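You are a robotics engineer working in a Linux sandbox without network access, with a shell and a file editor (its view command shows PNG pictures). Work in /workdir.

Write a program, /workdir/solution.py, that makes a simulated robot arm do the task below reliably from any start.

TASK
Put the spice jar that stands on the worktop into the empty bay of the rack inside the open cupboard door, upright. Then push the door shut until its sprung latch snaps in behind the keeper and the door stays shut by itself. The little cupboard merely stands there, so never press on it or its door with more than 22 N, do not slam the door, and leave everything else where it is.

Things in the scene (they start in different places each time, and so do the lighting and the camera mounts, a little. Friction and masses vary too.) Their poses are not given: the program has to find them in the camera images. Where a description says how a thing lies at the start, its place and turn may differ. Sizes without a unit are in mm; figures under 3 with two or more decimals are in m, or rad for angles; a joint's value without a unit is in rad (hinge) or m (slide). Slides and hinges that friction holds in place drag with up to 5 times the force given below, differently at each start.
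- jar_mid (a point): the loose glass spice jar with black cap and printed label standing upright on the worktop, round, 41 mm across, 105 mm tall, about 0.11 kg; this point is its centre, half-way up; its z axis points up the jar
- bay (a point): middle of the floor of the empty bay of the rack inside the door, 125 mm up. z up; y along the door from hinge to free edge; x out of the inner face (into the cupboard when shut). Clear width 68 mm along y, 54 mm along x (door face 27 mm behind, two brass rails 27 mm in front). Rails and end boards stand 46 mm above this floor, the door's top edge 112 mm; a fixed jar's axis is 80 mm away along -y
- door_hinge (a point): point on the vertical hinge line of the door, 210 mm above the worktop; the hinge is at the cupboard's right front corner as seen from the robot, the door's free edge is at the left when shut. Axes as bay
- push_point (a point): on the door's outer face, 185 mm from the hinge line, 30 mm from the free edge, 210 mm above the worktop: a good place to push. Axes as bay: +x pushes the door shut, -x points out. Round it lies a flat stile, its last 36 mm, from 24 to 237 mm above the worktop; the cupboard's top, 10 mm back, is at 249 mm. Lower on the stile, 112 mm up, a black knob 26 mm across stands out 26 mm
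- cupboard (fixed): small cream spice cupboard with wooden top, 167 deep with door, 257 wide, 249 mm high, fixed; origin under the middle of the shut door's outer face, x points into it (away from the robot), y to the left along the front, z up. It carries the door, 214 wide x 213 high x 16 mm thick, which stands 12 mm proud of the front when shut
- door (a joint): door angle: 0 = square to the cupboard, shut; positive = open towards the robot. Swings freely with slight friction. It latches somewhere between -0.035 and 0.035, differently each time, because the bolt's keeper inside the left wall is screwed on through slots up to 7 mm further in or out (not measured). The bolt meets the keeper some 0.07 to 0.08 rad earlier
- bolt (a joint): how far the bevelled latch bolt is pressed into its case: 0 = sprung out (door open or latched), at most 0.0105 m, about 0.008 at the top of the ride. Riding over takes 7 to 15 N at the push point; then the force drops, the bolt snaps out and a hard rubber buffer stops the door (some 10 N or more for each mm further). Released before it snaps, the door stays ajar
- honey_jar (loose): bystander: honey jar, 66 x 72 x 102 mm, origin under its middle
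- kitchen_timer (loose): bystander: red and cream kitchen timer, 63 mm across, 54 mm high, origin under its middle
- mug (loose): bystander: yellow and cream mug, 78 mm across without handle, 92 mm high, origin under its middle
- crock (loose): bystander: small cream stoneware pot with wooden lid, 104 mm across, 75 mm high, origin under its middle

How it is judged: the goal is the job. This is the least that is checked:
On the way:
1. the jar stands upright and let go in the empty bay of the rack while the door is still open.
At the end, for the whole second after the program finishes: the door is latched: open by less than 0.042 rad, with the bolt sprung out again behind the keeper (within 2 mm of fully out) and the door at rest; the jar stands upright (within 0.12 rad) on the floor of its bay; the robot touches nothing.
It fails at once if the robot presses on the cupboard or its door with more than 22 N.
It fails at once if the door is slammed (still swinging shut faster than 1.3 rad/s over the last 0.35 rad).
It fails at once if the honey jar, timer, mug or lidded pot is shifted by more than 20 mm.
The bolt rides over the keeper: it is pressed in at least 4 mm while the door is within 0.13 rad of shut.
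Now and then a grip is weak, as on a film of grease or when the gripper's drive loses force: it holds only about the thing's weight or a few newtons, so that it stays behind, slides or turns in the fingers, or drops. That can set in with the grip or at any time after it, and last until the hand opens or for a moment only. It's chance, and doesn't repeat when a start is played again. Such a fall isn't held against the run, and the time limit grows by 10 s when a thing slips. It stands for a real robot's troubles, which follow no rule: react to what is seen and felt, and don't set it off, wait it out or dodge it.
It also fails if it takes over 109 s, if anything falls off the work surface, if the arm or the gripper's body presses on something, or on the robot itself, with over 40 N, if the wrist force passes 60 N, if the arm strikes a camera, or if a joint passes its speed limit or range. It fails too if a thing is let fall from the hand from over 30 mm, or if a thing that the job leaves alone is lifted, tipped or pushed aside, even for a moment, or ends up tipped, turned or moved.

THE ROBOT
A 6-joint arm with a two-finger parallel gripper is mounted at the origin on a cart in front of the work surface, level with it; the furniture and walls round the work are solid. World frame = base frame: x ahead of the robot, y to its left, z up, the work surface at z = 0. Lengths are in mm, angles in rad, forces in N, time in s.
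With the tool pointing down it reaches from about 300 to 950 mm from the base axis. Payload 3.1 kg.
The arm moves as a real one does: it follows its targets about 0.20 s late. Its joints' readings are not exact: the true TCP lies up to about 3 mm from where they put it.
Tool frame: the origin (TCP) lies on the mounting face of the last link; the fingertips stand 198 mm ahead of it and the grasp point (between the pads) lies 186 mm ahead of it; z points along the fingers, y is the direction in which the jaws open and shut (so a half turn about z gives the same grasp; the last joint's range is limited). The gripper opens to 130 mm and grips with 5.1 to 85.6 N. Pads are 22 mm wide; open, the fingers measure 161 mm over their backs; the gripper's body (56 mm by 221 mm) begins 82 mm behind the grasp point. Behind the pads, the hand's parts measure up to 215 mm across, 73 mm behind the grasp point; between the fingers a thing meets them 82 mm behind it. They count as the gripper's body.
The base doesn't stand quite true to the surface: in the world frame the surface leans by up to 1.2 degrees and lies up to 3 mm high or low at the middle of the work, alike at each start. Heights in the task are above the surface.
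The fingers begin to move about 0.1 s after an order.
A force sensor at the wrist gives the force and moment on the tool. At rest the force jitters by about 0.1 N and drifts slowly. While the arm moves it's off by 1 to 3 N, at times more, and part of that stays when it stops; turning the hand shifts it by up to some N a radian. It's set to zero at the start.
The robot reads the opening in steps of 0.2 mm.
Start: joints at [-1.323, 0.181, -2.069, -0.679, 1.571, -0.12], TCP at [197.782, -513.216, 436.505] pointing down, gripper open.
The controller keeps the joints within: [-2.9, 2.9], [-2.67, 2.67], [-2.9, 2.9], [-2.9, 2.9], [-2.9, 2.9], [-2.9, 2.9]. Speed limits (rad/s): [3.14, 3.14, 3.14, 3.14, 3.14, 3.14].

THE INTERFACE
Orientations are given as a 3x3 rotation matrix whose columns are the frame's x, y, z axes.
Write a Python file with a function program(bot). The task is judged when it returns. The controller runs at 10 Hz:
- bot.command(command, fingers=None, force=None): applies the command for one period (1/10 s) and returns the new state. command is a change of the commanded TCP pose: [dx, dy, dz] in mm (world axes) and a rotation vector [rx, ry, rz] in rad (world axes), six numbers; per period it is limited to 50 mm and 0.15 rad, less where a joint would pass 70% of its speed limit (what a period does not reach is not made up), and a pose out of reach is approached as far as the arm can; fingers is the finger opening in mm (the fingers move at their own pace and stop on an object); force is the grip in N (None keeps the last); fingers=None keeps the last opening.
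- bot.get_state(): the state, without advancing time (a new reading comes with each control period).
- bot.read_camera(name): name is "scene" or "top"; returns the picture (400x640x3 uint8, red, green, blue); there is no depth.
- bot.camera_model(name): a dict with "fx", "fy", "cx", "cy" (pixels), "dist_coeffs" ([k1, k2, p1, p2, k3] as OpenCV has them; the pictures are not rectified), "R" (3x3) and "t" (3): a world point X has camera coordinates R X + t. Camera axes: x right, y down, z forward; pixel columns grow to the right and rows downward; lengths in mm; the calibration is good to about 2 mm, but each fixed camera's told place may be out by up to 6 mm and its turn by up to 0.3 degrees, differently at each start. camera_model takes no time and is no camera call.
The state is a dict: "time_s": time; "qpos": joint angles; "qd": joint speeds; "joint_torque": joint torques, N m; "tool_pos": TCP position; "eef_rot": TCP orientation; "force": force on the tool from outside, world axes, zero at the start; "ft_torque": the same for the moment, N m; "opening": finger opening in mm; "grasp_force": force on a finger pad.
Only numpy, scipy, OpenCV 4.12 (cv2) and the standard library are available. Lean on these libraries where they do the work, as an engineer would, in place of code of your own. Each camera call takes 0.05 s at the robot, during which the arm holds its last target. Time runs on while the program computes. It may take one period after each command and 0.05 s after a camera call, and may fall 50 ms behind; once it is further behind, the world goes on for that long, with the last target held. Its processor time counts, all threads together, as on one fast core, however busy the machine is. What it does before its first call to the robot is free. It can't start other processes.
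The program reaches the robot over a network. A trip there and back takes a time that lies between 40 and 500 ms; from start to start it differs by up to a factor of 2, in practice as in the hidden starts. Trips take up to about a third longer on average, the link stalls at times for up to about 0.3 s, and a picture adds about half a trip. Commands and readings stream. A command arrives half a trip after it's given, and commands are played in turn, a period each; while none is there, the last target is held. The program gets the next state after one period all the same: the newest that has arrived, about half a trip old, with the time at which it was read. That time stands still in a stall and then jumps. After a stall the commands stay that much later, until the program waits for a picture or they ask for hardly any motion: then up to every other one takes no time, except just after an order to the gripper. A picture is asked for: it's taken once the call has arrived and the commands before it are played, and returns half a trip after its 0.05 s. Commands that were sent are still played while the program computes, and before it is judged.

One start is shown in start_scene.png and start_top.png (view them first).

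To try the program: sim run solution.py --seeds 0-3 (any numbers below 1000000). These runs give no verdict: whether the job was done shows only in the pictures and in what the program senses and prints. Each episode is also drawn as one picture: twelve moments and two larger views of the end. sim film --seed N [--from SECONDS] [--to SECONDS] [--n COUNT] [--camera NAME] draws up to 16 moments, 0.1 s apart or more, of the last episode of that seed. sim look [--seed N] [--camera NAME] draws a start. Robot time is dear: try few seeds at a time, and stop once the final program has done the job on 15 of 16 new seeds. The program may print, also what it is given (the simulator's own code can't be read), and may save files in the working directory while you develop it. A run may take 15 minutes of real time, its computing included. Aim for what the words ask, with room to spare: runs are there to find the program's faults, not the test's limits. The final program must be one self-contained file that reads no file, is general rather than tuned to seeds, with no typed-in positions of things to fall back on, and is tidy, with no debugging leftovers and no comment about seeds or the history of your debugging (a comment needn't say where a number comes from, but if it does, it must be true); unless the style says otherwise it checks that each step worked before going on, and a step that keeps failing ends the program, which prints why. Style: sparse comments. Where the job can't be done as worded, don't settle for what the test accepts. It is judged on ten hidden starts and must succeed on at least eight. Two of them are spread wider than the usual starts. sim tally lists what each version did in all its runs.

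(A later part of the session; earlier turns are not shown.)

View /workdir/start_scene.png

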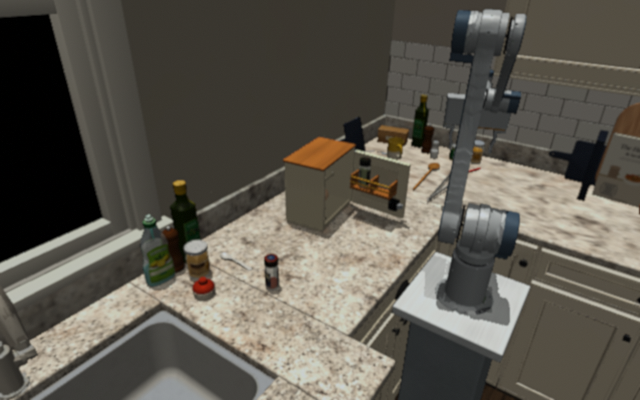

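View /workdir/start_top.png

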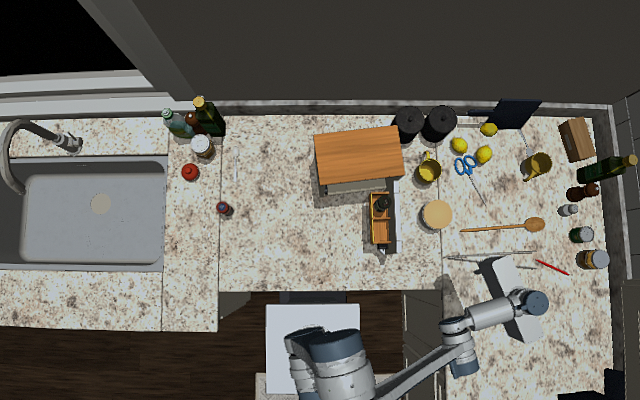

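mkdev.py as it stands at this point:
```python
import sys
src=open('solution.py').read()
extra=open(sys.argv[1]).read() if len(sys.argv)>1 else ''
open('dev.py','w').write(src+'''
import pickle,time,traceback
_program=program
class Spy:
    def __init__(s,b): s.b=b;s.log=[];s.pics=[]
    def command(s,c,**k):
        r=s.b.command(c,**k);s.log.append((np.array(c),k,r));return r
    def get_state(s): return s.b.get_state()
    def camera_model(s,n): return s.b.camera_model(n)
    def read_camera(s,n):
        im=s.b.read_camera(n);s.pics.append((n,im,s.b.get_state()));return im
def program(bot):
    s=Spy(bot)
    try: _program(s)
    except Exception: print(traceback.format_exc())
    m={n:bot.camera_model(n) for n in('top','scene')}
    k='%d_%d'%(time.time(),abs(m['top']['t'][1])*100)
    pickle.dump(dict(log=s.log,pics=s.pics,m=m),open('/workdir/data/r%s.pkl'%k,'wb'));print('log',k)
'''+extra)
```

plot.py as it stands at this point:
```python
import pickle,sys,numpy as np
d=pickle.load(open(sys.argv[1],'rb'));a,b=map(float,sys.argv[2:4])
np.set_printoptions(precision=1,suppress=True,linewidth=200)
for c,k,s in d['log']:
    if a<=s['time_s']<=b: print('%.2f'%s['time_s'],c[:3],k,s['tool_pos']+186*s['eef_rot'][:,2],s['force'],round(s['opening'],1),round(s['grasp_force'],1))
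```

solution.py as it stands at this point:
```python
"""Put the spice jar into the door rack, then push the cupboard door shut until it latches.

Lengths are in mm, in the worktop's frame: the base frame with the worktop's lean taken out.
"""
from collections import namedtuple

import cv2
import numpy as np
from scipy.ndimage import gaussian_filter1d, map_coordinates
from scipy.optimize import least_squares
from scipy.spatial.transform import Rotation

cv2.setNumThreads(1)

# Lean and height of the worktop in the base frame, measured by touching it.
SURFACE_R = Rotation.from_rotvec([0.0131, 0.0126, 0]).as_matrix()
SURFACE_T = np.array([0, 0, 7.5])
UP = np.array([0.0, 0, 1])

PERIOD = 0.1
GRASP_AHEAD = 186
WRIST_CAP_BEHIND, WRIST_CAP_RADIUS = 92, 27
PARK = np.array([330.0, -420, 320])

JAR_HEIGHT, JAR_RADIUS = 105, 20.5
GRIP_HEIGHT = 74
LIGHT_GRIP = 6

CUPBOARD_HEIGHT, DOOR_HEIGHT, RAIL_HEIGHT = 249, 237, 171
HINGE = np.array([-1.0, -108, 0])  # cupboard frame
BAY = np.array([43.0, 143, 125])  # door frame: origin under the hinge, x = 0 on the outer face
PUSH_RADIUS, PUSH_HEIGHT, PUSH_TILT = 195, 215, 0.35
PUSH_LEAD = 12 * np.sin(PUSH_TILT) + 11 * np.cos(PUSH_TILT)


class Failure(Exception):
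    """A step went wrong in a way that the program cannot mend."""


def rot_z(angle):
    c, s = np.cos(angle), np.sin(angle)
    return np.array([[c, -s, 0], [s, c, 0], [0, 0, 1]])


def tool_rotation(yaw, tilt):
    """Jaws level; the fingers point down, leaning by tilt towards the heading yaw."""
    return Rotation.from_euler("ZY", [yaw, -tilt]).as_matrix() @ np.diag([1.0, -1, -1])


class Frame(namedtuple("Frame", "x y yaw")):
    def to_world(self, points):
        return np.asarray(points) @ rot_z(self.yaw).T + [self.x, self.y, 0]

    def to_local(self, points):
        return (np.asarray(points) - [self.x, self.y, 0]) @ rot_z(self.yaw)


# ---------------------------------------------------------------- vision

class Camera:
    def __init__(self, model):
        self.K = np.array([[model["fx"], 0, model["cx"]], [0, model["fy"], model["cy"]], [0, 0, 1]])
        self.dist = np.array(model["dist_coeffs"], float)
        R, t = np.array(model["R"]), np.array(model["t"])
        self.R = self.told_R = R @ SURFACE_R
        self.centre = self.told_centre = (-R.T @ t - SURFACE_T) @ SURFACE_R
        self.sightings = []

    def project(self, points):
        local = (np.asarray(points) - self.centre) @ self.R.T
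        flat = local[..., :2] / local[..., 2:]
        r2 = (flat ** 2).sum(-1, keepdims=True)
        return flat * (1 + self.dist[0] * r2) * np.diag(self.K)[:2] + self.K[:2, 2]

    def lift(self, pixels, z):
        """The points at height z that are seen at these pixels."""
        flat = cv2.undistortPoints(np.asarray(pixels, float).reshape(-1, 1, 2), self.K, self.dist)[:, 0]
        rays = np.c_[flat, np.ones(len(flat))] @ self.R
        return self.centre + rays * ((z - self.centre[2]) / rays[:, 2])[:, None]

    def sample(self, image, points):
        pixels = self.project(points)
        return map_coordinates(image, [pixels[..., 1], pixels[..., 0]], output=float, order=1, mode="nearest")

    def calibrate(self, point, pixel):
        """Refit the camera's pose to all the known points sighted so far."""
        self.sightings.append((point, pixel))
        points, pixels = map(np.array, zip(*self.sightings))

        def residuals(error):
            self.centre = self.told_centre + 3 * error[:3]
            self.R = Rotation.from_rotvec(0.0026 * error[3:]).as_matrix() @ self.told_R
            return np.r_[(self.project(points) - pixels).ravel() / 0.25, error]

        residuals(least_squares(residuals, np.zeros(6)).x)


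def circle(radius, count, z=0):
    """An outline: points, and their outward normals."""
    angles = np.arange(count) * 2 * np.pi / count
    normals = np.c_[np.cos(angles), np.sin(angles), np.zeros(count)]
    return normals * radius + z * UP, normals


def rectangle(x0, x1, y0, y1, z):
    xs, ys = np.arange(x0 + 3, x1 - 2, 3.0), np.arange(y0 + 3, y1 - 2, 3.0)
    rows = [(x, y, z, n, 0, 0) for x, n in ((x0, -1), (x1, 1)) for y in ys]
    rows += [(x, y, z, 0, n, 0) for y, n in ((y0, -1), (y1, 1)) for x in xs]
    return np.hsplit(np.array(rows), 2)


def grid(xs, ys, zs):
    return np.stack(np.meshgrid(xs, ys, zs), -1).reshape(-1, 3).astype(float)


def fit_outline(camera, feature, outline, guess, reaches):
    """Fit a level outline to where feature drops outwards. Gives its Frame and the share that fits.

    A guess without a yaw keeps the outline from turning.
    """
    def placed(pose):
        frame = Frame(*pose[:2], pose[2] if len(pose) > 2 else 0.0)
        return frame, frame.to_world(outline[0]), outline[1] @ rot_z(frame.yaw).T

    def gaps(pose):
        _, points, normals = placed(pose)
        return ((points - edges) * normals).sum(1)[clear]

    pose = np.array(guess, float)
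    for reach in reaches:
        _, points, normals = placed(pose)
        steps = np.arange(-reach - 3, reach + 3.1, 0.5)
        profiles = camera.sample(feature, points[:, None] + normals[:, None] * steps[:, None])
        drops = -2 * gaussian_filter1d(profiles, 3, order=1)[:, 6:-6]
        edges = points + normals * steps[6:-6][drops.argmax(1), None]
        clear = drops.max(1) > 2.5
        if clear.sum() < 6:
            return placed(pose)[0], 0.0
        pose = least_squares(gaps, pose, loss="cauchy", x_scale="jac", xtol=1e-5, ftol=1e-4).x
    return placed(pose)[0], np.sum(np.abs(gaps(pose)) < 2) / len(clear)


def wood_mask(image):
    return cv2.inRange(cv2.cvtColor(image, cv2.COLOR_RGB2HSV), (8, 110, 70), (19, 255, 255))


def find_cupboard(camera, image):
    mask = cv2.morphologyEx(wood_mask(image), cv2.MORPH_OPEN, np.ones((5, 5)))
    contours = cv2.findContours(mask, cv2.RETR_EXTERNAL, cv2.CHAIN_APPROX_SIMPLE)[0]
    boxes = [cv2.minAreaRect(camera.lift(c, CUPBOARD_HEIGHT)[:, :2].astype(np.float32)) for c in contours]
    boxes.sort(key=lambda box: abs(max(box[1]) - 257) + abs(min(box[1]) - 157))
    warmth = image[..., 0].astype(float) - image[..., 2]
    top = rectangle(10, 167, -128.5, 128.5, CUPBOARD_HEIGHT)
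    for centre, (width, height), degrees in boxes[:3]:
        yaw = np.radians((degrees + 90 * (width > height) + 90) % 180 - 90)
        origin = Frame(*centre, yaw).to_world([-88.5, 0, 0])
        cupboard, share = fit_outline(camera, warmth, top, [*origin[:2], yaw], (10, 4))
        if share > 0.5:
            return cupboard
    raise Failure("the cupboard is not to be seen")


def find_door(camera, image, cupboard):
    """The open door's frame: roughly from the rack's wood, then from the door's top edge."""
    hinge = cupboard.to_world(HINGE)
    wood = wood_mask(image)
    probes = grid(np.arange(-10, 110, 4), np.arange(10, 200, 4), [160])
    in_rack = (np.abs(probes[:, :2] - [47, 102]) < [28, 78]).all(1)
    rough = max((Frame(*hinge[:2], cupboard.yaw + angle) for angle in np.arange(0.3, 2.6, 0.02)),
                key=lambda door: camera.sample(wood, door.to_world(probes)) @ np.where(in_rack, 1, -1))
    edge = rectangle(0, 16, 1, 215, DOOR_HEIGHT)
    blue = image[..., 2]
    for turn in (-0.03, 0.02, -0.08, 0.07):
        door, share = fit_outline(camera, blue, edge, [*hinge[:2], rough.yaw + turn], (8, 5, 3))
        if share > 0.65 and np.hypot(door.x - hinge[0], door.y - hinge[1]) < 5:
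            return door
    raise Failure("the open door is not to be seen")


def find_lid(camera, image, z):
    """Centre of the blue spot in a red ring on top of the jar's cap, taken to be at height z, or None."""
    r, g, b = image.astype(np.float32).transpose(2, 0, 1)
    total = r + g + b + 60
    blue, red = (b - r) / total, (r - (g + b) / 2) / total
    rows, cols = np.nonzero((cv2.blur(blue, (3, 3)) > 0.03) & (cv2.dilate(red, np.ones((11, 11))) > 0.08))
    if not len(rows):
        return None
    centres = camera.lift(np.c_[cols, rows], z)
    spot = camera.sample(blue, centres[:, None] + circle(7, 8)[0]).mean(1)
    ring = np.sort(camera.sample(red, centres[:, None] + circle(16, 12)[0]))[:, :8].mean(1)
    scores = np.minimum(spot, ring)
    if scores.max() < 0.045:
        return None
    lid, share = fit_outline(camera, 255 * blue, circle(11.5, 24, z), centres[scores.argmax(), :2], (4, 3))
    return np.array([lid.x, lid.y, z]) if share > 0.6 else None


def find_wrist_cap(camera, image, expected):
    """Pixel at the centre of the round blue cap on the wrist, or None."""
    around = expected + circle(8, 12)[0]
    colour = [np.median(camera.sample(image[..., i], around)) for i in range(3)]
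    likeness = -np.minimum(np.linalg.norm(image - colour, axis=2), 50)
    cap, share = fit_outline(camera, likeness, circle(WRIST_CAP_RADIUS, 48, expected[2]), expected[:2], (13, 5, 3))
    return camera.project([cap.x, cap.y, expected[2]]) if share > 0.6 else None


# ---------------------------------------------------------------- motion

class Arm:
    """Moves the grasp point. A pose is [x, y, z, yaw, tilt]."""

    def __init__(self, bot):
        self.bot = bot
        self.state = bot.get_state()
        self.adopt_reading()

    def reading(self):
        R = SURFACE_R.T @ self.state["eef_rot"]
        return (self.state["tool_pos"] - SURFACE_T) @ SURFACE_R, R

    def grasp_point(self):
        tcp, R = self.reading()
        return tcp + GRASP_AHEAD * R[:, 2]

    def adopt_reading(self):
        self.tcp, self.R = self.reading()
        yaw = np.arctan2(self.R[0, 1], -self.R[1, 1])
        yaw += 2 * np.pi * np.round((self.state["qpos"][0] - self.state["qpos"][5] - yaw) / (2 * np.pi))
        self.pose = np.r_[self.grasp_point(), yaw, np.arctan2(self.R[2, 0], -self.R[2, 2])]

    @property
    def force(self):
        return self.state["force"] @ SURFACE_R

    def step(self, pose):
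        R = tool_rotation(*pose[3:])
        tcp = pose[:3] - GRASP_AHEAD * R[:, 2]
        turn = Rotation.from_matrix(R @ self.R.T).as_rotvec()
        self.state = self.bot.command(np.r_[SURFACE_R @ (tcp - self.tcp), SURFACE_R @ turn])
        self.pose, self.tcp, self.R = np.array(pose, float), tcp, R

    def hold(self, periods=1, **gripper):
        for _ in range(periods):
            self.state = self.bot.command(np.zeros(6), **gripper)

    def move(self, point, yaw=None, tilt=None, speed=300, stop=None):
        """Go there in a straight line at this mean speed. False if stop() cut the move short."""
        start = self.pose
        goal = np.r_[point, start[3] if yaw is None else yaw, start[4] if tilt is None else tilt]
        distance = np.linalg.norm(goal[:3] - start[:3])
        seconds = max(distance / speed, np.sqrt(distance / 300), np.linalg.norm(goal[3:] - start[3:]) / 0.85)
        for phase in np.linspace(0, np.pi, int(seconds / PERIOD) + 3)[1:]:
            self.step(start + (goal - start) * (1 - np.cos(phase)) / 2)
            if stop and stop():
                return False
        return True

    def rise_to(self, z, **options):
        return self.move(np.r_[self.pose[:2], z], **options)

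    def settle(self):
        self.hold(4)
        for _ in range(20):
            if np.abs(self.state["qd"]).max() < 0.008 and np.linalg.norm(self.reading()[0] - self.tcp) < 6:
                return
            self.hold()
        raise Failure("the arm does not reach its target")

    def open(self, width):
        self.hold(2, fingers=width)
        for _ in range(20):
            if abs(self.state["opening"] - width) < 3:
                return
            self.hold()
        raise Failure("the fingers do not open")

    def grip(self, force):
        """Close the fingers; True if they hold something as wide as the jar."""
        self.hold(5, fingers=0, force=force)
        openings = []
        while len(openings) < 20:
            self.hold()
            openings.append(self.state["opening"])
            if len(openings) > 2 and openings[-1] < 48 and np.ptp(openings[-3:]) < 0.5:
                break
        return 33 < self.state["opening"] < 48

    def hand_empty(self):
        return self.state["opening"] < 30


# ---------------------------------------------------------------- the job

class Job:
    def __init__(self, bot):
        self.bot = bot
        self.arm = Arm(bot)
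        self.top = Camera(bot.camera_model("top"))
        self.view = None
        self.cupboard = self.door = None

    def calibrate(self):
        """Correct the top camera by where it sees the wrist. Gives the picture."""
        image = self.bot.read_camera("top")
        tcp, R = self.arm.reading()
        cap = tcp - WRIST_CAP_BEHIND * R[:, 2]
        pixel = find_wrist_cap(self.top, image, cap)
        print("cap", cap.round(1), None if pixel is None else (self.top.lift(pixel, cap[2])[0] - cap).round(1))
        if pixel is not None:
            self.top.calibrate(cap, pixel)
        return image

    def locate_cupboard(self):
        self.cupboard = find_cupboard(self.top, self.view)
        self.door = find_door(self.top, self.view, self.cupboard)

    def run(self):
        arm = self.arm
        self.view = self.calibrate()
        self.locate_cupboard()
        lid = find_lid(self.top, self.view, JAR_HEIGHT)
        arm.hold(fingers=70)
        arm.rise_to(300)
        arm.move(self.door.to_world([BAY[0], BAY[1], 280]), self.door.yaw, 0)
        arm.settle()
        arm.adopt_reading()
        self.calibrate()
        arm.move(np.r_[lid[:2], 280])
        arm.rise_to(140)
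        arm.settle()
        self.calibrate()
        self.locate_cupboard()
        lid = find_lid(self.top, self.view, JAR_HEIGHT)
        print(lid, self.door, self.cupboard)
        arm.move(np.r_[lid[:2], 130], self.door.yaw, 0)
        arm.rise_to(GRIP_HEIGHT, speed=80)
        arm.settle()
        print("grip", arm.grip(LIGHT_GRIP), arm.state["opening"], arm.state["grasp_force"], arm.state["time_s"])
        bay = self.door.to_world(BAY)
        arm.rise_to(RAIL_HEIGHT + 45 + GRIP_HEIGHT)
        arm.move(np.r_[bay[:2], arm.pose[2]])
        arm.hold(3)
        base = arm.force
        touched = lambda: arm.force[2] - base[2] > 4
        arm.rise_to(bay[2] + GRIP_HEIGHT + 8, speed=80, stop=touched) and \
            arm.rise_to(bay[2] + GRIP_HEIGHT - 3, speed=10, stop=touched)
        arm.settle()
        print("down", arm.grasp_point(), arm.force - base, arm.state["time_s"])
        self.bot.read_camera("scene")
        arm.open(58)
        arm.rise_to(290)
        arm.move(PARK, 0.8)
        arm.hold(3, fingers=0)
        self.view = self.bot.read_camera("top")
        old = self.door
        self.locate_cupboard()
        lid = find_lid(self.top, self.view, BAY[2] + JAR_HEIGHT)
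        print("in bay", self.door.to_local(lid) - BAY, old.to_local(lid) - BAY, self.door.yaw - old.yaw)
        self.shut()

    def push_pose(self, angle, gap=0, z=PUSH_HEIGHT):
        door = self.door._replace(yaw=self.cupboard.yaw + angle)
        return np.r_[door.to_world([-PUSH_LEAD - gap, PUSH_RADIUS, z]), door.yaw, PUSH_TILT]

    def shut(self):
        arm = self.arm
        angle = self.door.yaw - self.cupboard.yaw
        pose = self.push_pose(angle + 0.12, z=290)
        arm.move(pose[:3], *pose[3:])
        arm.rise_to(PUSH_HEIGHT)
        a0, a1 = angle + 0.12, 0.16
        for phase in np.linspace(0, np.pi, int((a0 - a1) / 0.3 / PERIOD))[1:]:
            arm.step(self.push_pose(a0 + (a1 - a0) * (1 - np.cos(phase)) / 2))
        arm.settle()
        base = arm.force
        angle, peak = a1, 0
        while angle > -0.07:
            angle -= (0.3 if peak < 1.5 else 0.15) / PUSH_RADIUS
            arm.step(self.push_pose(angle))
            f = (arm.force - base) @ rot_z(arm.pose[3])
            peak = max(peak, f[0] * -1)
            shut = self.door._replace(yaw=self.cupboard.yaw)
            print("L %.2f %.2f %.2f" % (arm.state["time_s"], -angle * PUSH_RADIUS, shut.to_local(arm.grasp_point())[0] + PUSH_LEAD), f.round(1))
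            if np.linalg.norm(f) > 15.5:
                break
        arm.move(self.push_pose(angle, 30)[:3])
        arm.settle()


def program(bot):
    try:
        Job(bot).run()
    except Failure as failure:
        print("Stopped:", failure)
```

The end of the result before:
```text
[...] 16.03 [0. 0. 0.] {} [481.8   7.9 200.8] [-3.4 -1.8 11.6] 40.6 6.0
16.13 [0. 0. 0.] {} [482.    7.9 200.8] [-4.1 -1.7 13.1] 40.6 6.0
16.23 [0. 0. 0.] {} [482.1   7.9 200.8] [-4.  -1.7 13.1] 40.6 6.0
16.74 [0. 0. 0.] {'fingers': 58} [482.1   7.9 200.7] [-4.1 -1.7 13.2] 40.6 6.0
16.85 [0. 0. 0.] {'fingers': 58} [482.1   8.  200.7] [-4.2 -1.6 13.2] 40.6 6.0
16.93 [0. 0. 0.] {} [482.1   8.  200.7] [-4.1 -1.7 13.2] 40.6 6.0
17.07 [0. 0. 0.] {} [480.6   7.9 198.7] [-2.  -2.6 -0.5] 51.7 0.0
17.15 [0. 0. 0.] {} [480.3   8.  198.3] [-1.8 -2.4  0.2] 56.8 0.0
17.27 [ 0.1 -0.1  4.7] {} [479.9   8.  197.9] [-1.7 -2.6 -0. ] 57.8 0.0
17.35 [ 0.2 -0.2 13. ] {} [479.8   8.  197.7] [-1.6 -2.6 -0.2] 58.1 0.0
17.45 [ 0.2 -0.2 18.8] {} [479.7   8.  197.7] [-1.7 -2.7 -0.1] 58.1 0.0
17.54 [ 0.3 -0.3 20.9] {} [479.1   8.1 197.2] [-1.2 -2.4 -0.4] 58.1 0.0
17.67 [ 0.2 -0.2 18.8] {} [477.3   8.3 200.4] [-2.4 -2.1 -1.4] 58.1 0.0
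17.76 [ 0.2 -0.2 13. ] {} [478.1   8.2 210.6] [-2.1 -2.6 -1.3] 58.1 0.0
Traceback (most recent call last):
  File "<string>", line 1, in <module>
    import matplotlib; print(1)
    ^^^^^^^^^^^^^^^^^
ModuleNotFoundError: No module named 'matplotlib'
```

```bash
cd /workdir; cat > g6.py <<'E'
import pickle,numpy as np
np.set_printoptions(precision=2,suppress=True)
d=pickle.load(open('data/r1799222142_52804.pkl','rb'))
S=[s for c,k,s in d['log']]
def avg(a,b,k): return np.mean([s[k] for s in S if a<s['time_s']<b],0)
for a,b in((39,40.5),(46.4,47.2)):
    R=avg(a,b,'eef_rot');F=R.T@(avg(a,b,'force')-avg(33,35,'force'));M=R.T@(avg(a,b,'ft_torque')-avg(33,35,'ft_torque'))*1000
    print(F,M,'lever if x=11:',(M[1]+11*F[2])/F[0])
d=pickle.load(open('data/ex2.pkl','rb'))
print(max(np.abs(s['qpos'][2]) for s in S))
E
python3 g6.py
```

```text
[-5.6   1.06 -5.84] [ -252.43 -1149.37    22.61] lever if x=11: 216.63770267414532
[-11.66   3.1  -11.5 ] [ -653.98 -2423.31    45.56] lever if x=11: 218.68899886180745
2.559323068152327
```

```bash
cd /workdir; python3 - <<'E'
s=open('solution.py').read()
head=s[:s.index("# ---------------------------------------------------------------- the job")]
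head=head.replace("from scipy.spatial.transform","from scipy.spatial import KDTree\nfrom scipy.spatial.transform")
head=head.replace("LIGHT_GRIP = 6\n","LIGHT_GRIP = 5.5  # lets the jar slide in the pads rather than press hard on the rack\nFIRM_GRIP = 25\nGRASP_OPENING = 68\nSAFE_HEIGHT = 290\n")
plan='''# ---------------------------------------------------------------- clearance

def hand_points(opening):
    """Points on the fingers and on the gripper's body, in tool axes from the grasp point."""
    back = opening / 2 + 15.5
    return np.r_[grid([-11, 11], [-back, back], [12, -15, -45]),
                 grid([-28, 28], np.linspace(-111, 111, 9), [-73, -125, -180])]


def wrist_link(pose):
    """Points along the link that carries the hand, or None if the pose is near the arm's limits."""
    R = tool_rotation(*pose[3:])
    wrist = pose[:3] - (GRASP_AHEAD + 46.6) * R[:, 2]
    if np.hypot(*wrist[:2]) < 280:
        return None
    shoulder = np.arctan2(wrist[1], wrist[0]) - np.arcsin(65.9 / np.hypot(*wrist[:2]))
    across = rot_z(shoulder)[:, 1]
    along = np.cross(R[:, 2], across)
    if np.linalg.norm(along) < 0.42:
        return None
    along /= np.linalg.norm(along)
    joint4 = wrist - 190 * along
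    roll = np.arctan2(-R[:, 0] @ np.cross(along, R[:, 2]), R[:, 0] @ along)
    roll += 2 * np.pi * np.round((shoulder - pose[3] - roll) / (2 * np.pi))
    span = np.linalg.norm(joint4 - 65.9 * across - 240.8 * UP)
    if abs(roll) > 2.7 or not 200 < span < 780 or joint4[2] < 100 or np.hypot(*joint4[:2]) < 170:
        return None
    return np.r_[np.linspace(wrist, joint4, 5), [joint4 - 70 * across]]


class Obstacles:
    """Cupboard, door and coloured things on the worktop, each taken as solid from its top down."""

    def __init__(self, cupboard, door, things):
        self.boxes = [(cupboard, (10, -129), (167, 129), CUPBOARD_HEIGHT),
                      (door, (0, 0), (16, 215), DOOR_HEIGHT),
                      (door, (16, 22), (76, 184), RAIL_HEIGHT),
                      (door, (22, 42), (64, 84), 235),
                      (door, (-26, 184), (48, 228), 135)]
        self.things = KDTree(things[:, :2])

    def to_furniture(self, points):
        gaps = []
        for frame, low, high, top in self.boxes:
            local = frame.to_local(points)
            outside = np.c_[np.maximum(low - local[:, :2], local[:, :2] - high), local[:, 2] - top]
            gaps.append(np.linalg.norm(np.maximum(outside, 0), axis=1).min())
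        return min(gaps)

    def to_things(self, points):
        return np.hypot(self.things.query(points[:, :2])[0], np.maximum(points[:, 2] - THING_HEIGHT, 0)).min()

    def room(self, pose):
        """A score for the room round the hand in this pose; -inf where it cannot go."""
        link = wrist_link(pose)
        if link is None:
            return -np.inf
        hand = pose[:3] + hand_points(GRASP_OPENING) @ tool_rotation(*pose[3:]).T
        gap = min(self.to_furniture(hand), self.to_furniture(link) - 45)
        return min(gap, 30) + min(self.to_things(hand), 40) if gap > 5 else -np.inf

    def best(self, poses, cost):
        scores = [self.room(pose) - cost(pose) for pose in poses]
        if not np.isfinite(max(scores)):
            raise Failure("there is no room for the hand at the jar")
        return poses[np.argmax(scores)]


'''
head=head.replace("# ---------------------------------------------------------------- motion",'''def find_things(camera, image, jar):
    """Points on whatever is strongly coloured, the jar apart."""
    mask = cv2.inRange(cv2.cvtColor(image, cv2.COLOR_RGB2HSV), (0, 110, 25), (180, 255, 255))
    rows, cols = np.nonzero(cv2.morphologyEx(mask, cv2.MORPH_OPEN, np.ones((3, 3)))[::2, ::2])
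    points = camera.lift(2 * np.c_[cols, rows], THING_HEIGHT / 2)
    return points[KDTree(jar[:, :2]).query(points[:, :2])[0] > JAR_RADIUS + 15]


'''+plan+"# ---------------------------------------------------------------- motion")
head=head.replace("CUPBOARD_HEIGHT, DOOR","THING_HEIGHT = 105\nCUPBOARD_HEIGHT, DOOR",1)
job='''# ---------------------------------------------------------------- the job

class Job:
    def __init__(self, bot):
        self.bot = bot
        self.arm = Arm(bot)
        self.top = Camera(bot.camera_model("top"))
        self.scene = Camera(bot.camera_model("scene"))
        self.view = self.first_view = self.calibrate()
        self.locate_door()

    def calibrate(self):
        """Correct the top camera by where it sees the wrist, which is at rest. Gives the picture."""
        image = self.bot.read_camera("top")
        tcp, R = self.arm.reading()
        cap = tcp - WRIST_CAP_BEHIND * R[:, 2]
        pixel = find_wrist_cap(self.top, image, cap)
        print("cap", cap.round(1), None if pixel is None else (self.top.lift(pixel, cap[2])[0] - cap).round(1))
        if pixel is not None:
            self.top.calibrate(cap, pixel)
        return image

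    def locate_door(self):
        self.cupboard = find_cupboard(self.top, self.view)
        self.door = find_door(self.top, self.view, self.cupboard)

    def travel(self, pose):
        """Go over everything to above this pose."""
        if self.arm.pose[2] < SAFE_HEIGHT - 1:
            self.arm.rise_to(SAFE_HEIGHT)
        self.arm.move(np.r_[pose[:2], SAFE_HEIGHT], *pose[3:])

    def look(self):
        """Get out of the way, take a fresh picture and find the door in it."""
        self.travel(np.r_[PARK, np.clip(self.arm.pose[3], -2.5, 1.0), 0])
        self.arm.hold(3)
        self.view = self.bot.read_camera("top")
        self.locate_door()

    def obstacles(self, jar):
        return Obstacles(self.cupboard, self.door, find_things(self.top, self.view, jar))

    def jar_in_bay(self):
        lid = find_lid(self.top, self.view, BAY[2] + JAR_HEIGHT)
        if lid is not None: print("in bay", (self.door.to_local(lid) - BAY).round(1), self.door.yaw)
        return lid is not None and (np.abs(self.door.to_local(lid) - BAY)[:2] < [9, 16]).all()

    def run(self):
        arm = self.arm
        arm.hold(fingers=GRASP_OPENING)
        self.travel(np.r_[self.door.to_world(BAY), self.door.yaw, 0])
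        arm.settle()
        arm.adopt_reading()
        self.calibrate()
        for _ in range(4):
            if find_lid(self.top, self.view, JAR_HEIGHT) is None:
                self.stand_jar_up()
            else:
                self.rack_jar()
            self.look()
            if self.jar_in_bay():
                break
        else:
            raise Failure("the jar could not be put into the bay")
        for _ in range(2):
            snapped = self.push_door()
            self.look()
            print("door", self.door.yaw - self.cupboard.yaw, arm.state["time_s"])
            if snapped and self.door.yaw - self.cupboard.yaw < 0.055:
                return
        raise Failure("the door does not latch")

    def rack_jar(self):
        arm = self.arm
        lid = find_lid(self.top, self.view, JAR_HEIGHT)
        obstacles = self.obstacles(np.array([lid]))
        grasps = [np.r_[lid[:2], GRIP_HEIGHT, self.door.yaw + turn, 0] for turn in np.linspace(-1.6, 1.6, 17)]
        grasp = obstacles.best(grasps, lambda pose: 6 * abs(pose[3] - self.door.yaw))
        arm.hold(fingers=GRASP_OPENING)
        self.travel(grasp)
        arm.rise_to(JAR_HEIGHT + 35)
        arm.settle()
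        self.calibrate()
        if len(self.top.sightings) < 2:
            raise Failure("the top camera cannot be calibrated on the wrist")
        self.locate_door()
        lid = find_lid(self.top, self.view, JAR_HEIGHT)
        arm.move(np.r_[lid[:2], JAR_HEIGHT + 25])
        arm.rise_to(GRIP_HEIGHT, speed=80)
        arm.settle()
        held = arm.grip(LIGHT_GRIP)
        print("grip", held, grasp.round(2), arm.state["opening"], arm.state["time_s"])
        if held:
            bay = self.door.to_world(BAY)
            bottom = RAIL_HEIGHT + 45
            if obstacles.to_furniture(np.linspace(np.r_[lid[:2], bottom], np.r_[bay[:2], bottom], 60)) < 24:
                bottom = SAFE_HEIGHT
            held = (arm.rise_to(bottom + GRIP_HEIGHT, stop=arm.hand_empty)
                    and arm.move(np.r_[bay[:2], arm.pose[2]], self.door.yaw, stop=arm.hand_empty)
                    and self.set_down(bay[2] + GRIP_HEIGHT))
        if not held:
            print("The jar is not in the hand; looking for it.", arm.state["time_s"])
        arm.open(58)

    def set_down(self, z):
        """Lower the grasp point to z, or until the jar meets something. False if the jar is lost."""
        arm = self.arm
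        arm.hold(3, fingers=0, force=LIGHT_GRIP)
        free = arm.force[2]

        def done():
            return arm.force[2] - free > 4.5 or arm.hand_empty()

        if arm.rise_to(z + 5, speed=80, stop=done):
            arm.rise_to(z - 0.5, speed=8, stop=done)
        arm.hold(5)
        print("down", arm.grasp_point()[2] - z, arm.force[2] - free, arm.state["time_s"])
        return not arm.hand_empty()

    def stand_jar_up(self):
        self.bot.read_camera("scene")
        raise Failure("lying")

    def push_pose(self, travel, z=PUSH_HEIGHT):
        """The pose with the fingertips on the door, travel mm along their arc beyond where it is square."""
        door = self.door._replace(yaw=self.cupboard.yaw - travel / PUSH_RADIUS)
        return np.r_[door.to_world([-PUSH_LEAD, PUSH_RADIUS, z]), door.yaw, PUSH_TILT]

    def push_door(self):
        """Swing the door to just short of the keeper, latch it and back off. True if the latch was felt."""
        arm = self.arm
        start = min((self.cupboard.yaw - self.door.yaw) * PUSH_RADIUS - 22, BEFORE_KEEPER)
        arm.hold(fingers=0, force=FIRM_GRIP)
        self.travel(self.push_pose(start))
        arm.rise_to(PUSH_HEIGHT)
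        arm.hold(3)
        free = arm.force
        for phase in np.linspace(0, np.pi, int((BEFORE_KEEPER - start) / SWING_SPEED / PERIOD) + 3)[1:]:
            arm.step(self.push_pose(start + (BEFORE_KEEPER - start) * (1 - np.cos(phase)) / 2))
            if np.linalg.norm(arm.force - free) > 10:
                arm.move(arm.pose[:3] - 50 * rot_z(arm.pose[3])[:, 0])
                raise Failure("something blocks the door")
        arm.settle()
        snapped = self.latch()
        arm.move(arm.pose[:3] - 25 * rot_z(arm.pose[3])[:, 0], speed=40)
        return snapped

    def latch(self):
        """Creep on until the force has risen, dropped and risen again: keeper, snap, buffer.

        The arm is stiff and the readings are late, so the speed falls as the force nears its limit.
        """
        arm = self.arm
        free = arm.force
        travel, give = BEFORE_KEEPER, np.zeros(3)
        pushes, peak, dip, met = [0, 0], 0, None, None
        for _ in range(300):
            last_time = arm.state["time_s"]
            pose = self.push_pose(travel)
            arm.step(pose + np.r_[rot_z(pose[3]) @ give, 0, 0])
            if arm.state["time_s"] == last_time:
                continue
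            force = (arm.force - free) @ rot_z(pose[3])
            pushes.append(-force[0])
            push = np.median(pushes[-3:])
            if met is None and push > 3.5:
                met = travel
            if dip is None:
                peak = max(peak, push)
                if peak > 4.5 and push < min(peak - 3, peak / 2):
                    dip = push
            else:
                dip = min(dip, push)
                if pushes[-1] - dip > 6 and travel - met > 10:
                    arm.hold(5)
                    print("latch: met %.1f peak %.1f dip %.1f end %.1f" % (met, peak, dip, travel), (arm.force - free).round(1), give, arm.state["time_s"])
                    return True
            spare = FORCE_LIMIT - np.linalg.norm(force)
            travel += PERIOD * min(0.16 * spare, 3 if dip is None else 1.6)
            if push > 3:
                give[1:] = np.clip(give[1:] + 0.012 * force[1:], -3, 3)
            if travel > 14:
                break
        print("latch fail", met, peak, dip, travel)
        return False


def program(bot):
    try:
        Job(bot).run()
        print("The jar is in its bay and the door is latched.")
    except Failure as failure:
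        print("Stopped:", failure)
'''
head=head.replace("PUSH_LEAD = 12","SWING_SPEED, BEFORE_KEEPER, FORCE_LIMIT = 65, -27, 18.5\nPUSH_LEAD = 12").replace("[330.0, -420, 320]","[330.0, -400, 290]")
open('solution.py','w').write(head+job)
E
python3 mkdev.py; sim run dev.py --seeds 1-4
```

```text
seed 1: ran (61.53 s, 0.29 s of it while the program computed)
  peaks (forces smoothed over 0.04 s; joint_speed as a share of its limit): {'wrist_N': 12.71, 'joint_speed': 0.35}
  printed:
    cap [ 190.8 -507.8  527.5] [-2.3  8.9  0. ]
    cap [478.2  20.2 570.6] [-1.5 -0.6  0. ]
    cap [470.3 398.4 418.7] [-1.7 -0.6  0. ]
    grip True [470.   398.16  74.     1.58   0.  ] 40.59 11.9833
    The jar is not in the hand; looking for it. 12.875
    in bay [338.9  22.9 105. ] 1.5758960600680931
    cap [470.2 398.2 418.7] [-0.2 -0.   0. ]
    grip True [469.92 397.88  74.     1.58   0.  ] 40.59 25.55
    down 0.4937322656658978 4.265840509394489 30.75
    in bay [2.00e-01 1.00e-01 1.05e+02] 1.5758200546044538
    latch: met -15.4 peak 7.8 dip -0.8 end 0.7 [-10.1  -1.7   4.4] [ 0.         -0.03005488  0.98781803] 55.575
    Stopped: the open door is not to be seen
    log 1799222396_49332
seed 2: ran (47.33 s, 0.17 s of it while the program computed)
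  peaks (forces smoothed over 0.04 s; joint_speed as a share of its limit): {'wrist_N': 11.37, 'joint_speed': 0.33}
  printed:
    cap [ 190.9 -507.8  527.5] [3.9 1.9 0. ]
    cap [ 455.7 -112.9  570.4] [0.8 0.2 0. ]
    cap [433.8 346.9 418.9] [-0.4  1.6  0. ]
    grip True [433.57 346.64  74.     1.18   0.  ] 40.59 11.3583
    down 0.7923547300707128 5.006407763531289 16.7917
    in bay [  0.6   0.  105. ] 1.1828836513875658
    latch: met -10.3 peak 7.3 dip -0.5 end 5.0 [-9.8  1.7  4. ] [0.         0.02530272 0.58910523] 41.9917
    Stopped: the open door is not to be seen
    log 1799222374_51230
seed 3: ran (48.28 s, 0.05 s of it while the program computed)
  peaks (forces smoothed over 0.04 s; joint_speed as a share of its limit): {'wrist_N': 13.61, 'joint_speed': 0.29}
  printed:
    cap [ 190.8 -507.8  527.5] [ 1.2 -4.8  0. ]
    cap [464.  -57.7 570.6] [0.1 1.7 0. ]
    cap [545.8 340.5 418.7] [-1.4 -1.8  0. ]
    grip True [545.56 340.24  74.     1.5    0.  ] 40.59 12.7417
    down 0.7072784236312373 4.2063343790488315 18.0333
    in bay [  0.7   0.8 105. ] 1.498703198070857
    latch: met -16.3 peak 7.3 dip -0.8 end -0.2 [-10.9  -0.9   4.8] [0.         0.02062808 1.14339587] 42.4917
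    Stopped: the open door is not to be seen
    log 1799222376_50816
seed 4: ran (48.43 s, 0.15 s of it while the program computed)
  peaks (forces smoothed over 0.04 s; joint_speed as a share of its limit): {'wrist_N': 12.24, 'joint_speed': 0.34}
  printed:
    cap [ 190.8 -507.8  527.5] [-5.5  6.7  0. ]
    cap [ 454.5 -115.1  570.4] [-0.1 -1.9  0. ]
    cap [483.9 246.7 418.8] [-0.7 -2.  -0. ]
    grip True [483.69 246.4   74.     1.36   0.  ] 40.59 11.8917
    down 0.8509943715870918 5.835110894605775 17.1
    in bay [  1.    0.2 105. ] 1.3584969340377713
    latch: met -10.3 peak 7.8 dip -0.7 end 5.2 [-10.1   1.    4.7] [ 0.         -0.06759226  0.95642734] 42.9167
    Stopped: the open door is not to be seen
    log 1799222377_53173
seed 1 drawn, picture: /workdir/pics/film_23_1.png
seed 2 drawn, picture: /workdir/pics/film_23_2.png
seed 3 drawn, picture: /workdir/pics/film_23_3.png
seed 4 drawn, picture: /workdir/pics/film_23_4.png
4 run
```

```bash
cd /workdir; cat > g7.py <<'E'
import pickle,numpy as np,glob,cv2
from solution import *
out=[]
for f in sorted(glob.glob('data/r*.pkl'))[-4:]:
    d=pickle.load(open(f,'rb'));c=Camera(d['m']['top']);im=d['pics'][-1][1]
    cu=find_cupboard(c,im);u,v=c.project(cu.to_world([0,0,237])).astype(int)
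    out.append(cv2.resize(im[v-25:v+40,u-60:u+60,::-1],None,fx=6,fy=6,interpolation=0))
cv2.imwrite('v0.png',np.vstack([np.hstack(out[:2]),np.hstack(out[2:])]))
E
python3 g7.py; python3 plot.py data/r1799222376_50816.pkl 30 44.5 | awk 'NR%3==0'; python3 plot.py data/r1799222396_49332.pkl 11.3 13.5
```

View /workdir/v0.png

```text
30.27 [ 0.3  0.2 -0. ] {} [560.7  75.6 216.5] [-1.1 -0.4  0.1] 0.5 0.3
30.59 [ 0.3  0.2 -0. ] {} [561.5  75.9 216.5] [-1.1 -0.5 -0. ] 0.5 0.3
30.89 [ 0.3  0.2 -0. ] {} [562.4  76.1 216.5] [-0.9 -0.2  0.1] 0.5 0.3
31.18 [ 0.3  0.2 -0. ] {} [563.2  76.3 216.5] [-1.  0.  0.] 0.5 0.3
31.48 [ 0.3  0.2 -0. ] {} [564.   76.5 216.5] [-1.1  0.1 -0.2] 0.5 0.3
31.77 [ 0.3  0.2 -0. ] {} [564.9  76.6 216.5] [-1.1 -0.1 -0. ] 0.5 0.3
32.06 [ 0.3  0.2 -0. ] {} [565.7  76.8 216.5] [-1.   0.3 -0.2] 0.5 0.3
32.36 [ 0.3  0.2 -0. ] {} [566.6  77.  216.4] [-1.3  0.  -0.3] 0.5 0.3
32.69 [ 0.3  0.2 -0. ] {} [567.4  77.2 216.4] [-2.5 -0.2  0.6] 0.5 1.1
32.96 [ 0.2  0.1 -0. ] {} [568.   77.3 216.3] [-5.3 -0.5  2. ] 0.5 2.5
33.28 [0.2 0.1 0. ] {} [569.   77.5 216.3] [-5.7 -0.3  2.1] 0.5 2.7
33.58 [0.2 0.1 0. ] {} [569.7  77.7 216.3] [-6.  -0.5  2.1] 0.5 2.8
33.88 [0.2 0.1 0. ] {} [570.3  77.8 216.3] [-6.3 -0.3  2. ] 0.5 2.9
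34.17 [0.2 0.1 0. ] {} [570.8  77.9 216.3] [-6.4 -0.4  2.1] 0.5 3.0
34.49 [0.2 0.1 0. ] {} [571.4  78.  216.3] [-6.6 -0.3  1.9] 0.5 3.1
34.76 [0.2 0.1 0. ] {} [571.9  78.1 216.3] [-6.7 -0.4  1.8] 0.5 3.2
35.09 [0.2 0.1 0. ] {} [572.5  78.2 216.3] [-7.1 -0.5  2. ] 0.5 3.3
35.38 [0.2 0.1 0. ] {} [573.   78.3 216.3] [-7.2 -0.6  2.1] 0.5 3.4
35.68 [0.2 0.1 0. ] {} [573.6  78.4 216.3] [-7.2 -0.6  2.2] 0.5 3.6
35.98 [0.2 0.1 0. ] {} [574.1  78.5 216.3] [-7.5 -0.5  2.2] 0.5 3.7
36.27 [0.2 0.1 0. ] {} [574.6  78.6 216.3] [-7.9 -0.4  2. ] 0.5 3.8
36.58 [0.2 0.1 0. ] {} [575.1  78.7 216.3] [-8.2 -0.4  1.9] 0.5 3.9
36.88 [0.2 0.1 0. ] {} [575.6  78.8 216.3] [-8.4 -0.7  1.9] 0.5 4.0
37.19 [0.2 0.1 0. ] {} [576.1  78.9 216.3] [-8.3 -0.4  1.8] 0.5 4.1
37.49 [0.2 0.1 0. ] {} [576.6  79.  216.3] [-8.4 -0.5  1.9] 0.5 4.2
37.79 [0.2 0.1 0. ] {} [577.5  79.1 216.4] [-3.9 -0.1 -1. ] 0.5 1.7
38.09 [ 0.2  0.1 -0. ] {} [578.7  79.1 217.4] [-2.4 -0.1 -0.9] 0.5 1.0
38.38 [ 0.2  0.1 -0. ] {} [579.7  79.2 218. ] [-0.4 -0.1 -0.4] 0.5 0.0
38.69 [ 0.2  0.1 -0. ] {} [579.9  79.3 217.6] [-0.3 -0.1 -0.1] 0.5 0.0
38.98 [ 0.2  0.1 -0. ] {} [580.3  79.3 217.5] [-0.5 -0.1 -0.1] 0.5 0.0
39.29 [ 0.2  0.1 -0. ] {} [580.8  79.4 217.4] [-0.2  0.1 -0.2] 0.5 0.0
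39.58 [ 0.2  0.1 -0. ] {} [581.2  79.5 217.4] [-0.4  0.1 -0. ] 0.5 0.0
39.88 [ 0.2  0.1 -0. ] {} [581.7  79.5 217.4] [-0.6 -0.  -0. ] 0.5 0.0
40.18 [ 0.2  0.1 -0. ] {} [582.2  79.6 217.4] [-0.6 -0.2 -0.2] 0.5 0.0
40.49 [ 0.2  0.1 -0. ] {} [582.7  79.6 217.4] [-0.4 -0.2 -0.2] 0.5 0.0
40.78 [ 0.2  0.1 -0. ] {} [583.1  79.7 217.4] [-0.6  0.  -0.1] 0.5 0.0
41.05 [ 0.2  0.1 -0. ] {} [583.6  79.7 217.4] [-0.6 -0.1 -0.2] 0.5 0.0
41.38 [ 0.2  0.1 -0. ] {} [584.   79.8 217.3] [-0.9 -0.  -0.1] 0.5 0.3
41.68 [ 0.2  0.1 -0. ] {} [584.3  79.9 217.2] [-4.6 -0.3  1.6] 0.5 2.0
41.99 [0.2 0.1 0. ] {} [584.6  79.9 217.2] [-7.6 -0.6  3.2] 0.5 3.6
42.28 [0. 0. 0.] {} [584.8  80.  217. ] [-10.4  -0.9   4.3] 0.5 5.0
42.59 [-1. -0.  0.] {} [584.9  80.  216.9] [-12.5  -0.8   5.3] 0.5 6.1
42.89 [-4.8 -0.1  0.1] {} [584.9  80.1 216.9] [-12.8  -0.9   5.4] 0.5 6.2
43.17 [-2.7 -0.1  0. ] {} [584.9  80.1 216.8] [-11.7  -0.9   5.7] 0.5 5.9
43.49 [ 0.2 -0.2 13.5] {} [574.2  79.9 217. ] [-0.6 -0.3 -0.3] 0.5 0.0
43.78 [ 0.2 -0.2 13.5] {} [563.2  79.7 217.7] [-0.7 -0.2 -0.5] 0.5 0.0
44.09 [-3.4 -9.7  0.4] {} [560.1  79.3 237.2] [-0.8  0.2 -1.4] 0.5 0.0
44.38 [ -9.3 -26.9   0.9] {} [561.2  78.8 281. ] [0.3 0.1 0.8] 0.5 0.0
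11.39 [0. 0. 0.] {'fingers': 0, 'force': 5.5} [472.7 397.9  81. ] [-0.7  2.  -0.1] 67.9 0.0
11.49 [0. 0. 0.] {'fingers': 0, 'force': 5.5} [472.6 397.9  80.9] [-0.7  1.9 -0. ] 67.9 0.0
11.59 [0. 0. 0.] {'fingers': 0, 'force': 5.5} [472.6 397.9  80.9] [-0.8  1.9  0. ] 67.9 0.0
11.68 [0. 0. 0.] {'fingers': 0, 'force': 5.5} [472.6 397.9  80.9] [-0.8  1.8 -0.1] 55.8 0.0
11.79 [0. 0. 0.] {} [472.7 397.8  80.9] [-0.6  1.9 -0.9] 40.6 5.5
11.87 [0. 0. 0.] {} [472.7 397.8  80.9] [-0.9  1.9 -0.4] 40.6 5.5
11.98 [0. 0. 0.] {} [472.7 397.8  80.9] [-0.8  1.7 -0.3] 40.6 5.5
12.08 [ 0.1 -0.1  5.3] {} [472.7 397.8  80.9] [-0.9  1.7 -0.2] 40.6 5.5
12.19 [ 0.2 -0.2 15.3] {} [472.7 397.8  80.9] [-0.9  1.8 -0.1] 40.6 5.5
12.28 [ 0.3 -0.3 23.9] {} [472.7 397.8  80.9] [-0.8  1.8 -0.2] 40.6 5.5
12.38 [ 0.4 -0.4 30.1] {} [472.7 397.8  80.9] [-0.9  1.7 -0.2] 40.6 5.5
12.47 [ 0.4 -0.4 33.4] {} [472.5 397.6  81. ] [-0.3  2.3 -1.2] 40.6 5.5
12.58 [ 0.4 -0.4 33.4] {} [470.7 396.4  86.1] [-0.9  2.3 -2.4] 40.6 5.5
12.69 [ 0.4 -0.4 30.1] {} [471.1 396.6 102.4] [-1.4  2.  -1.1] 40.6 5.5
12.77 [ 0.3 -0.3 23.9] {} [471.3 397.  118.7] [-1.7  1.2 -0.8] 39.9 5.5
12.88 [ 0.2 -0.2 15.3] {} [472.2 397.5 148.6] [-0.3  1.7 -0.8] 6.4 0.0
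12.99 [0. 0. 0.] {'fingers': 58} [473.1 397.6 185.2] [-0.1  1.   0.3] 0.5 0.0
13.08 [0. 0. 0.] {'fingers': 58} [473.8 397.5 214.4] [-1.2  3.2  0.1] 0.5 0.0
13.18 [0. 0. 0.] {} [474.2 397.2 243.6] [-0.7  2.8  1.3] 0.5 0.0
13.29 [0. 0. 0.] {} [474.4 396.8 268.9] [-0.4  2.6  1.3] 0.5 0.0
13.39 [0. 0. 0.] {} [474.3 396.5 282.5] [-1.2  2.5  1.1] 14.8 0.0
13.47 [0. 0. 0.] {} [474.  395.9 286.8] [-1.2  1.8  0.6] 37.9 0.0
```

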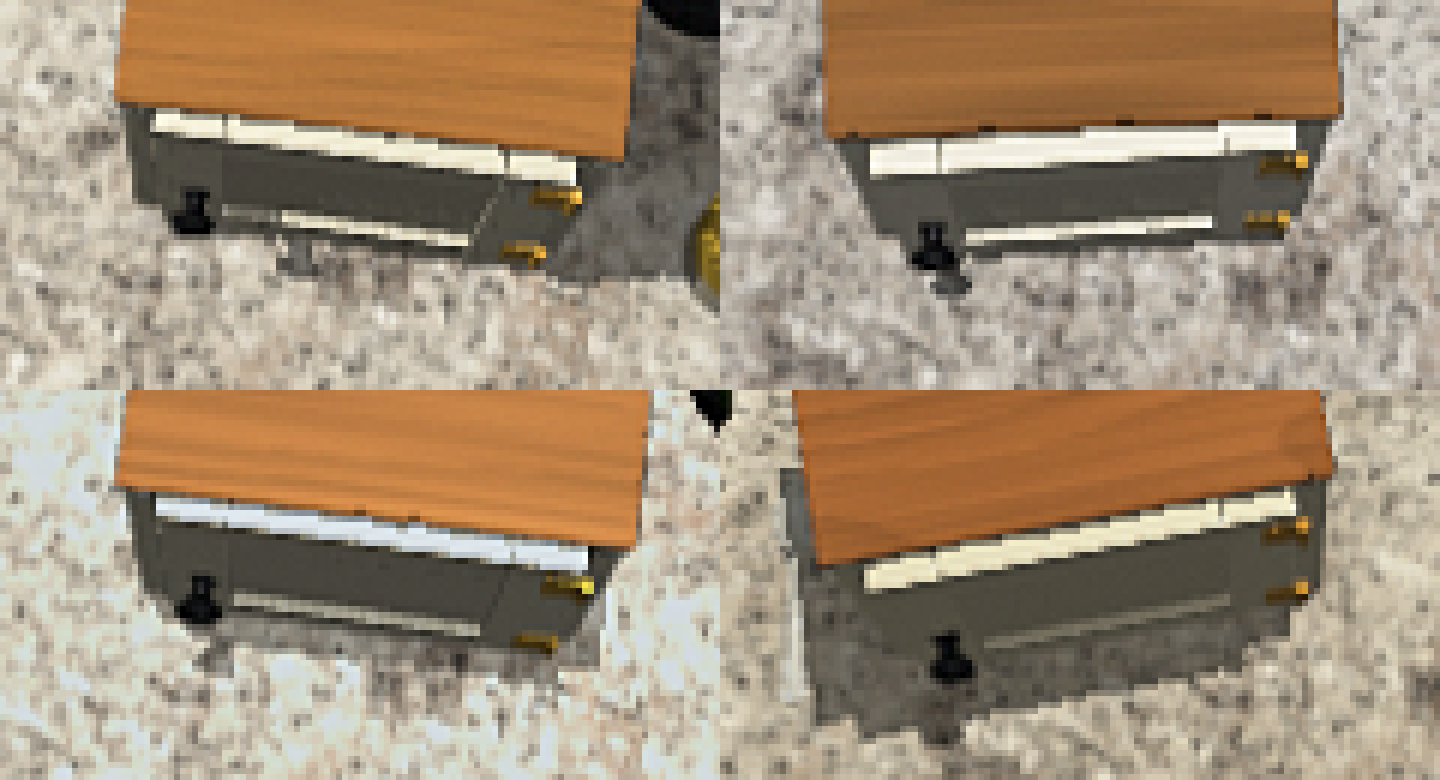

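```bash
cd /workdir; cat > drop.txt <<'E'

_cmd=Spy.command
def command(s,c,**k):
    if not hasattr(s,'n'):
        s.n=None;s.N=int(abs(s.b.camera_model('top')['t'][1])*100)%14+4;print('drop at',s.N)
    if s.n is None and s.log and 38<s.log[-1][2]['opening']<43 and c[2]>1: s.n=0
    if s.n is not None:
        s.n+=1
        if s.n==s.N: k=dict(fingers=50)
        if s.n==s.N+3 and not k: k=dict(fingers=0)
    return _cmd(s,c,**k)
Spy.command=command
Job.push_door=lambda s:(_ for _ in ()).throw(Failure('skip door'))
E
python3 mkdev.py drop.txt; sim run dev.py --seeds 5-8
```

```text
seed 5: ran (19.21 s, 0.11 s of it while the program computed)
  peaks (forces smoothed over 0.04 s; joint_speed as a share of its limit): {'wrist_N': 3.39, 'joint_speed': 0.36}
  printed:
    cap [ 190.8 -507.8  527.5] [-1.1  4.2  0. ]
    drop at 7
    cap [494.1  97.3 570.6] [ 0.2 -2.7  0. ]
    cap [459.4 241.4 418.6] [-0.1 -2.1  0. ]
    grip True [459.13 241.03  74.     1.18   0.  ] 40.59 11.7417
    The jar is not in the hand; looking for it. 13.3417
    Stopped: lying
    log 1799222452_51887
seed 6: ran (19.5 s, 0.1 s of it while the program computed)
  peaks (forces smoothed over 0.04 s; joint_speed as a share of its limit): {'wrist_N': 2.66, 'joint_speed': 0.32}
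  printed:
    cap [ 190.8 -507.8  527.5] [ 1.4 -2.3  0. ]
    drop at 15
    cap [473.  -82.6 570.4] [-0.8  1.9  0. ]
    cap [461.1 318.1 418.7] [-0.9 -1.  -0. ]
    grip True [460.94 317.87  74.     1.41   0.  ] 40.59 12.2083
    The jar is not in the hand; looking for it. 14.5083
    Stopped: lying
    log 1799222452_50453
seed 7: ran (18.69 s, 0.15 s of it while the program computed)
  peaks (forces smoothed over 0.04 s; joint_speed as a share of its limit): {'wrist_N': 2.56, 'joint_speed': 0.42}
  printed:
    cap [ 190.8 -507.8  527.5] [ 1.6  1.  -0. ]
    drop at 10
    cap [474.9  28.  570.6] [-1.6  0.2  0. ]
    cap [412.6 208.3 418.6] [-0.6 -0.1  0. ]
    grip True [412.48 207.99  74.     1.39   0.  ] 40.59 11.3667
    The jar is not in the hand; looking for it. 13.3333
    Stopped: lying
    log 1799222452_50476
seed 8: ran (20.04 s, 0.1 s of it while the program computed)
  peaks (forces smoothed over 0.04 s; joint_speed as a share of its limit): {'wrist_N': 3.91, 'joint_speed': 0.33}
  printed:
    cap [ 190.8 -507.8  527.4] [-1.  -1.6  0. ]
    drop at 10
    cap [486.2 -24.2 570.6] [ 0.6 -0.2  0. ]
    cap [474.1 283.8 418.4] [-1.   0.1  0. ]
    grip True [473.88 283.55  74.     1.38   0.  ] 40.59 12.55
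    The jar is not in the hand; looking for it. 14.45
    Stopped: lying
    log 1799222452_52198
seed 5 drawn, picture: /workdir/pics/film_27_5.png
seed 6 drawn, picture: /workdir/pics/film_27_6.png
seed 7 drawn, picture: /workdir/pics/film_27_7.png
seed 8 drawn, picture: /workdir/pics/film_27_8.png
4 run
```

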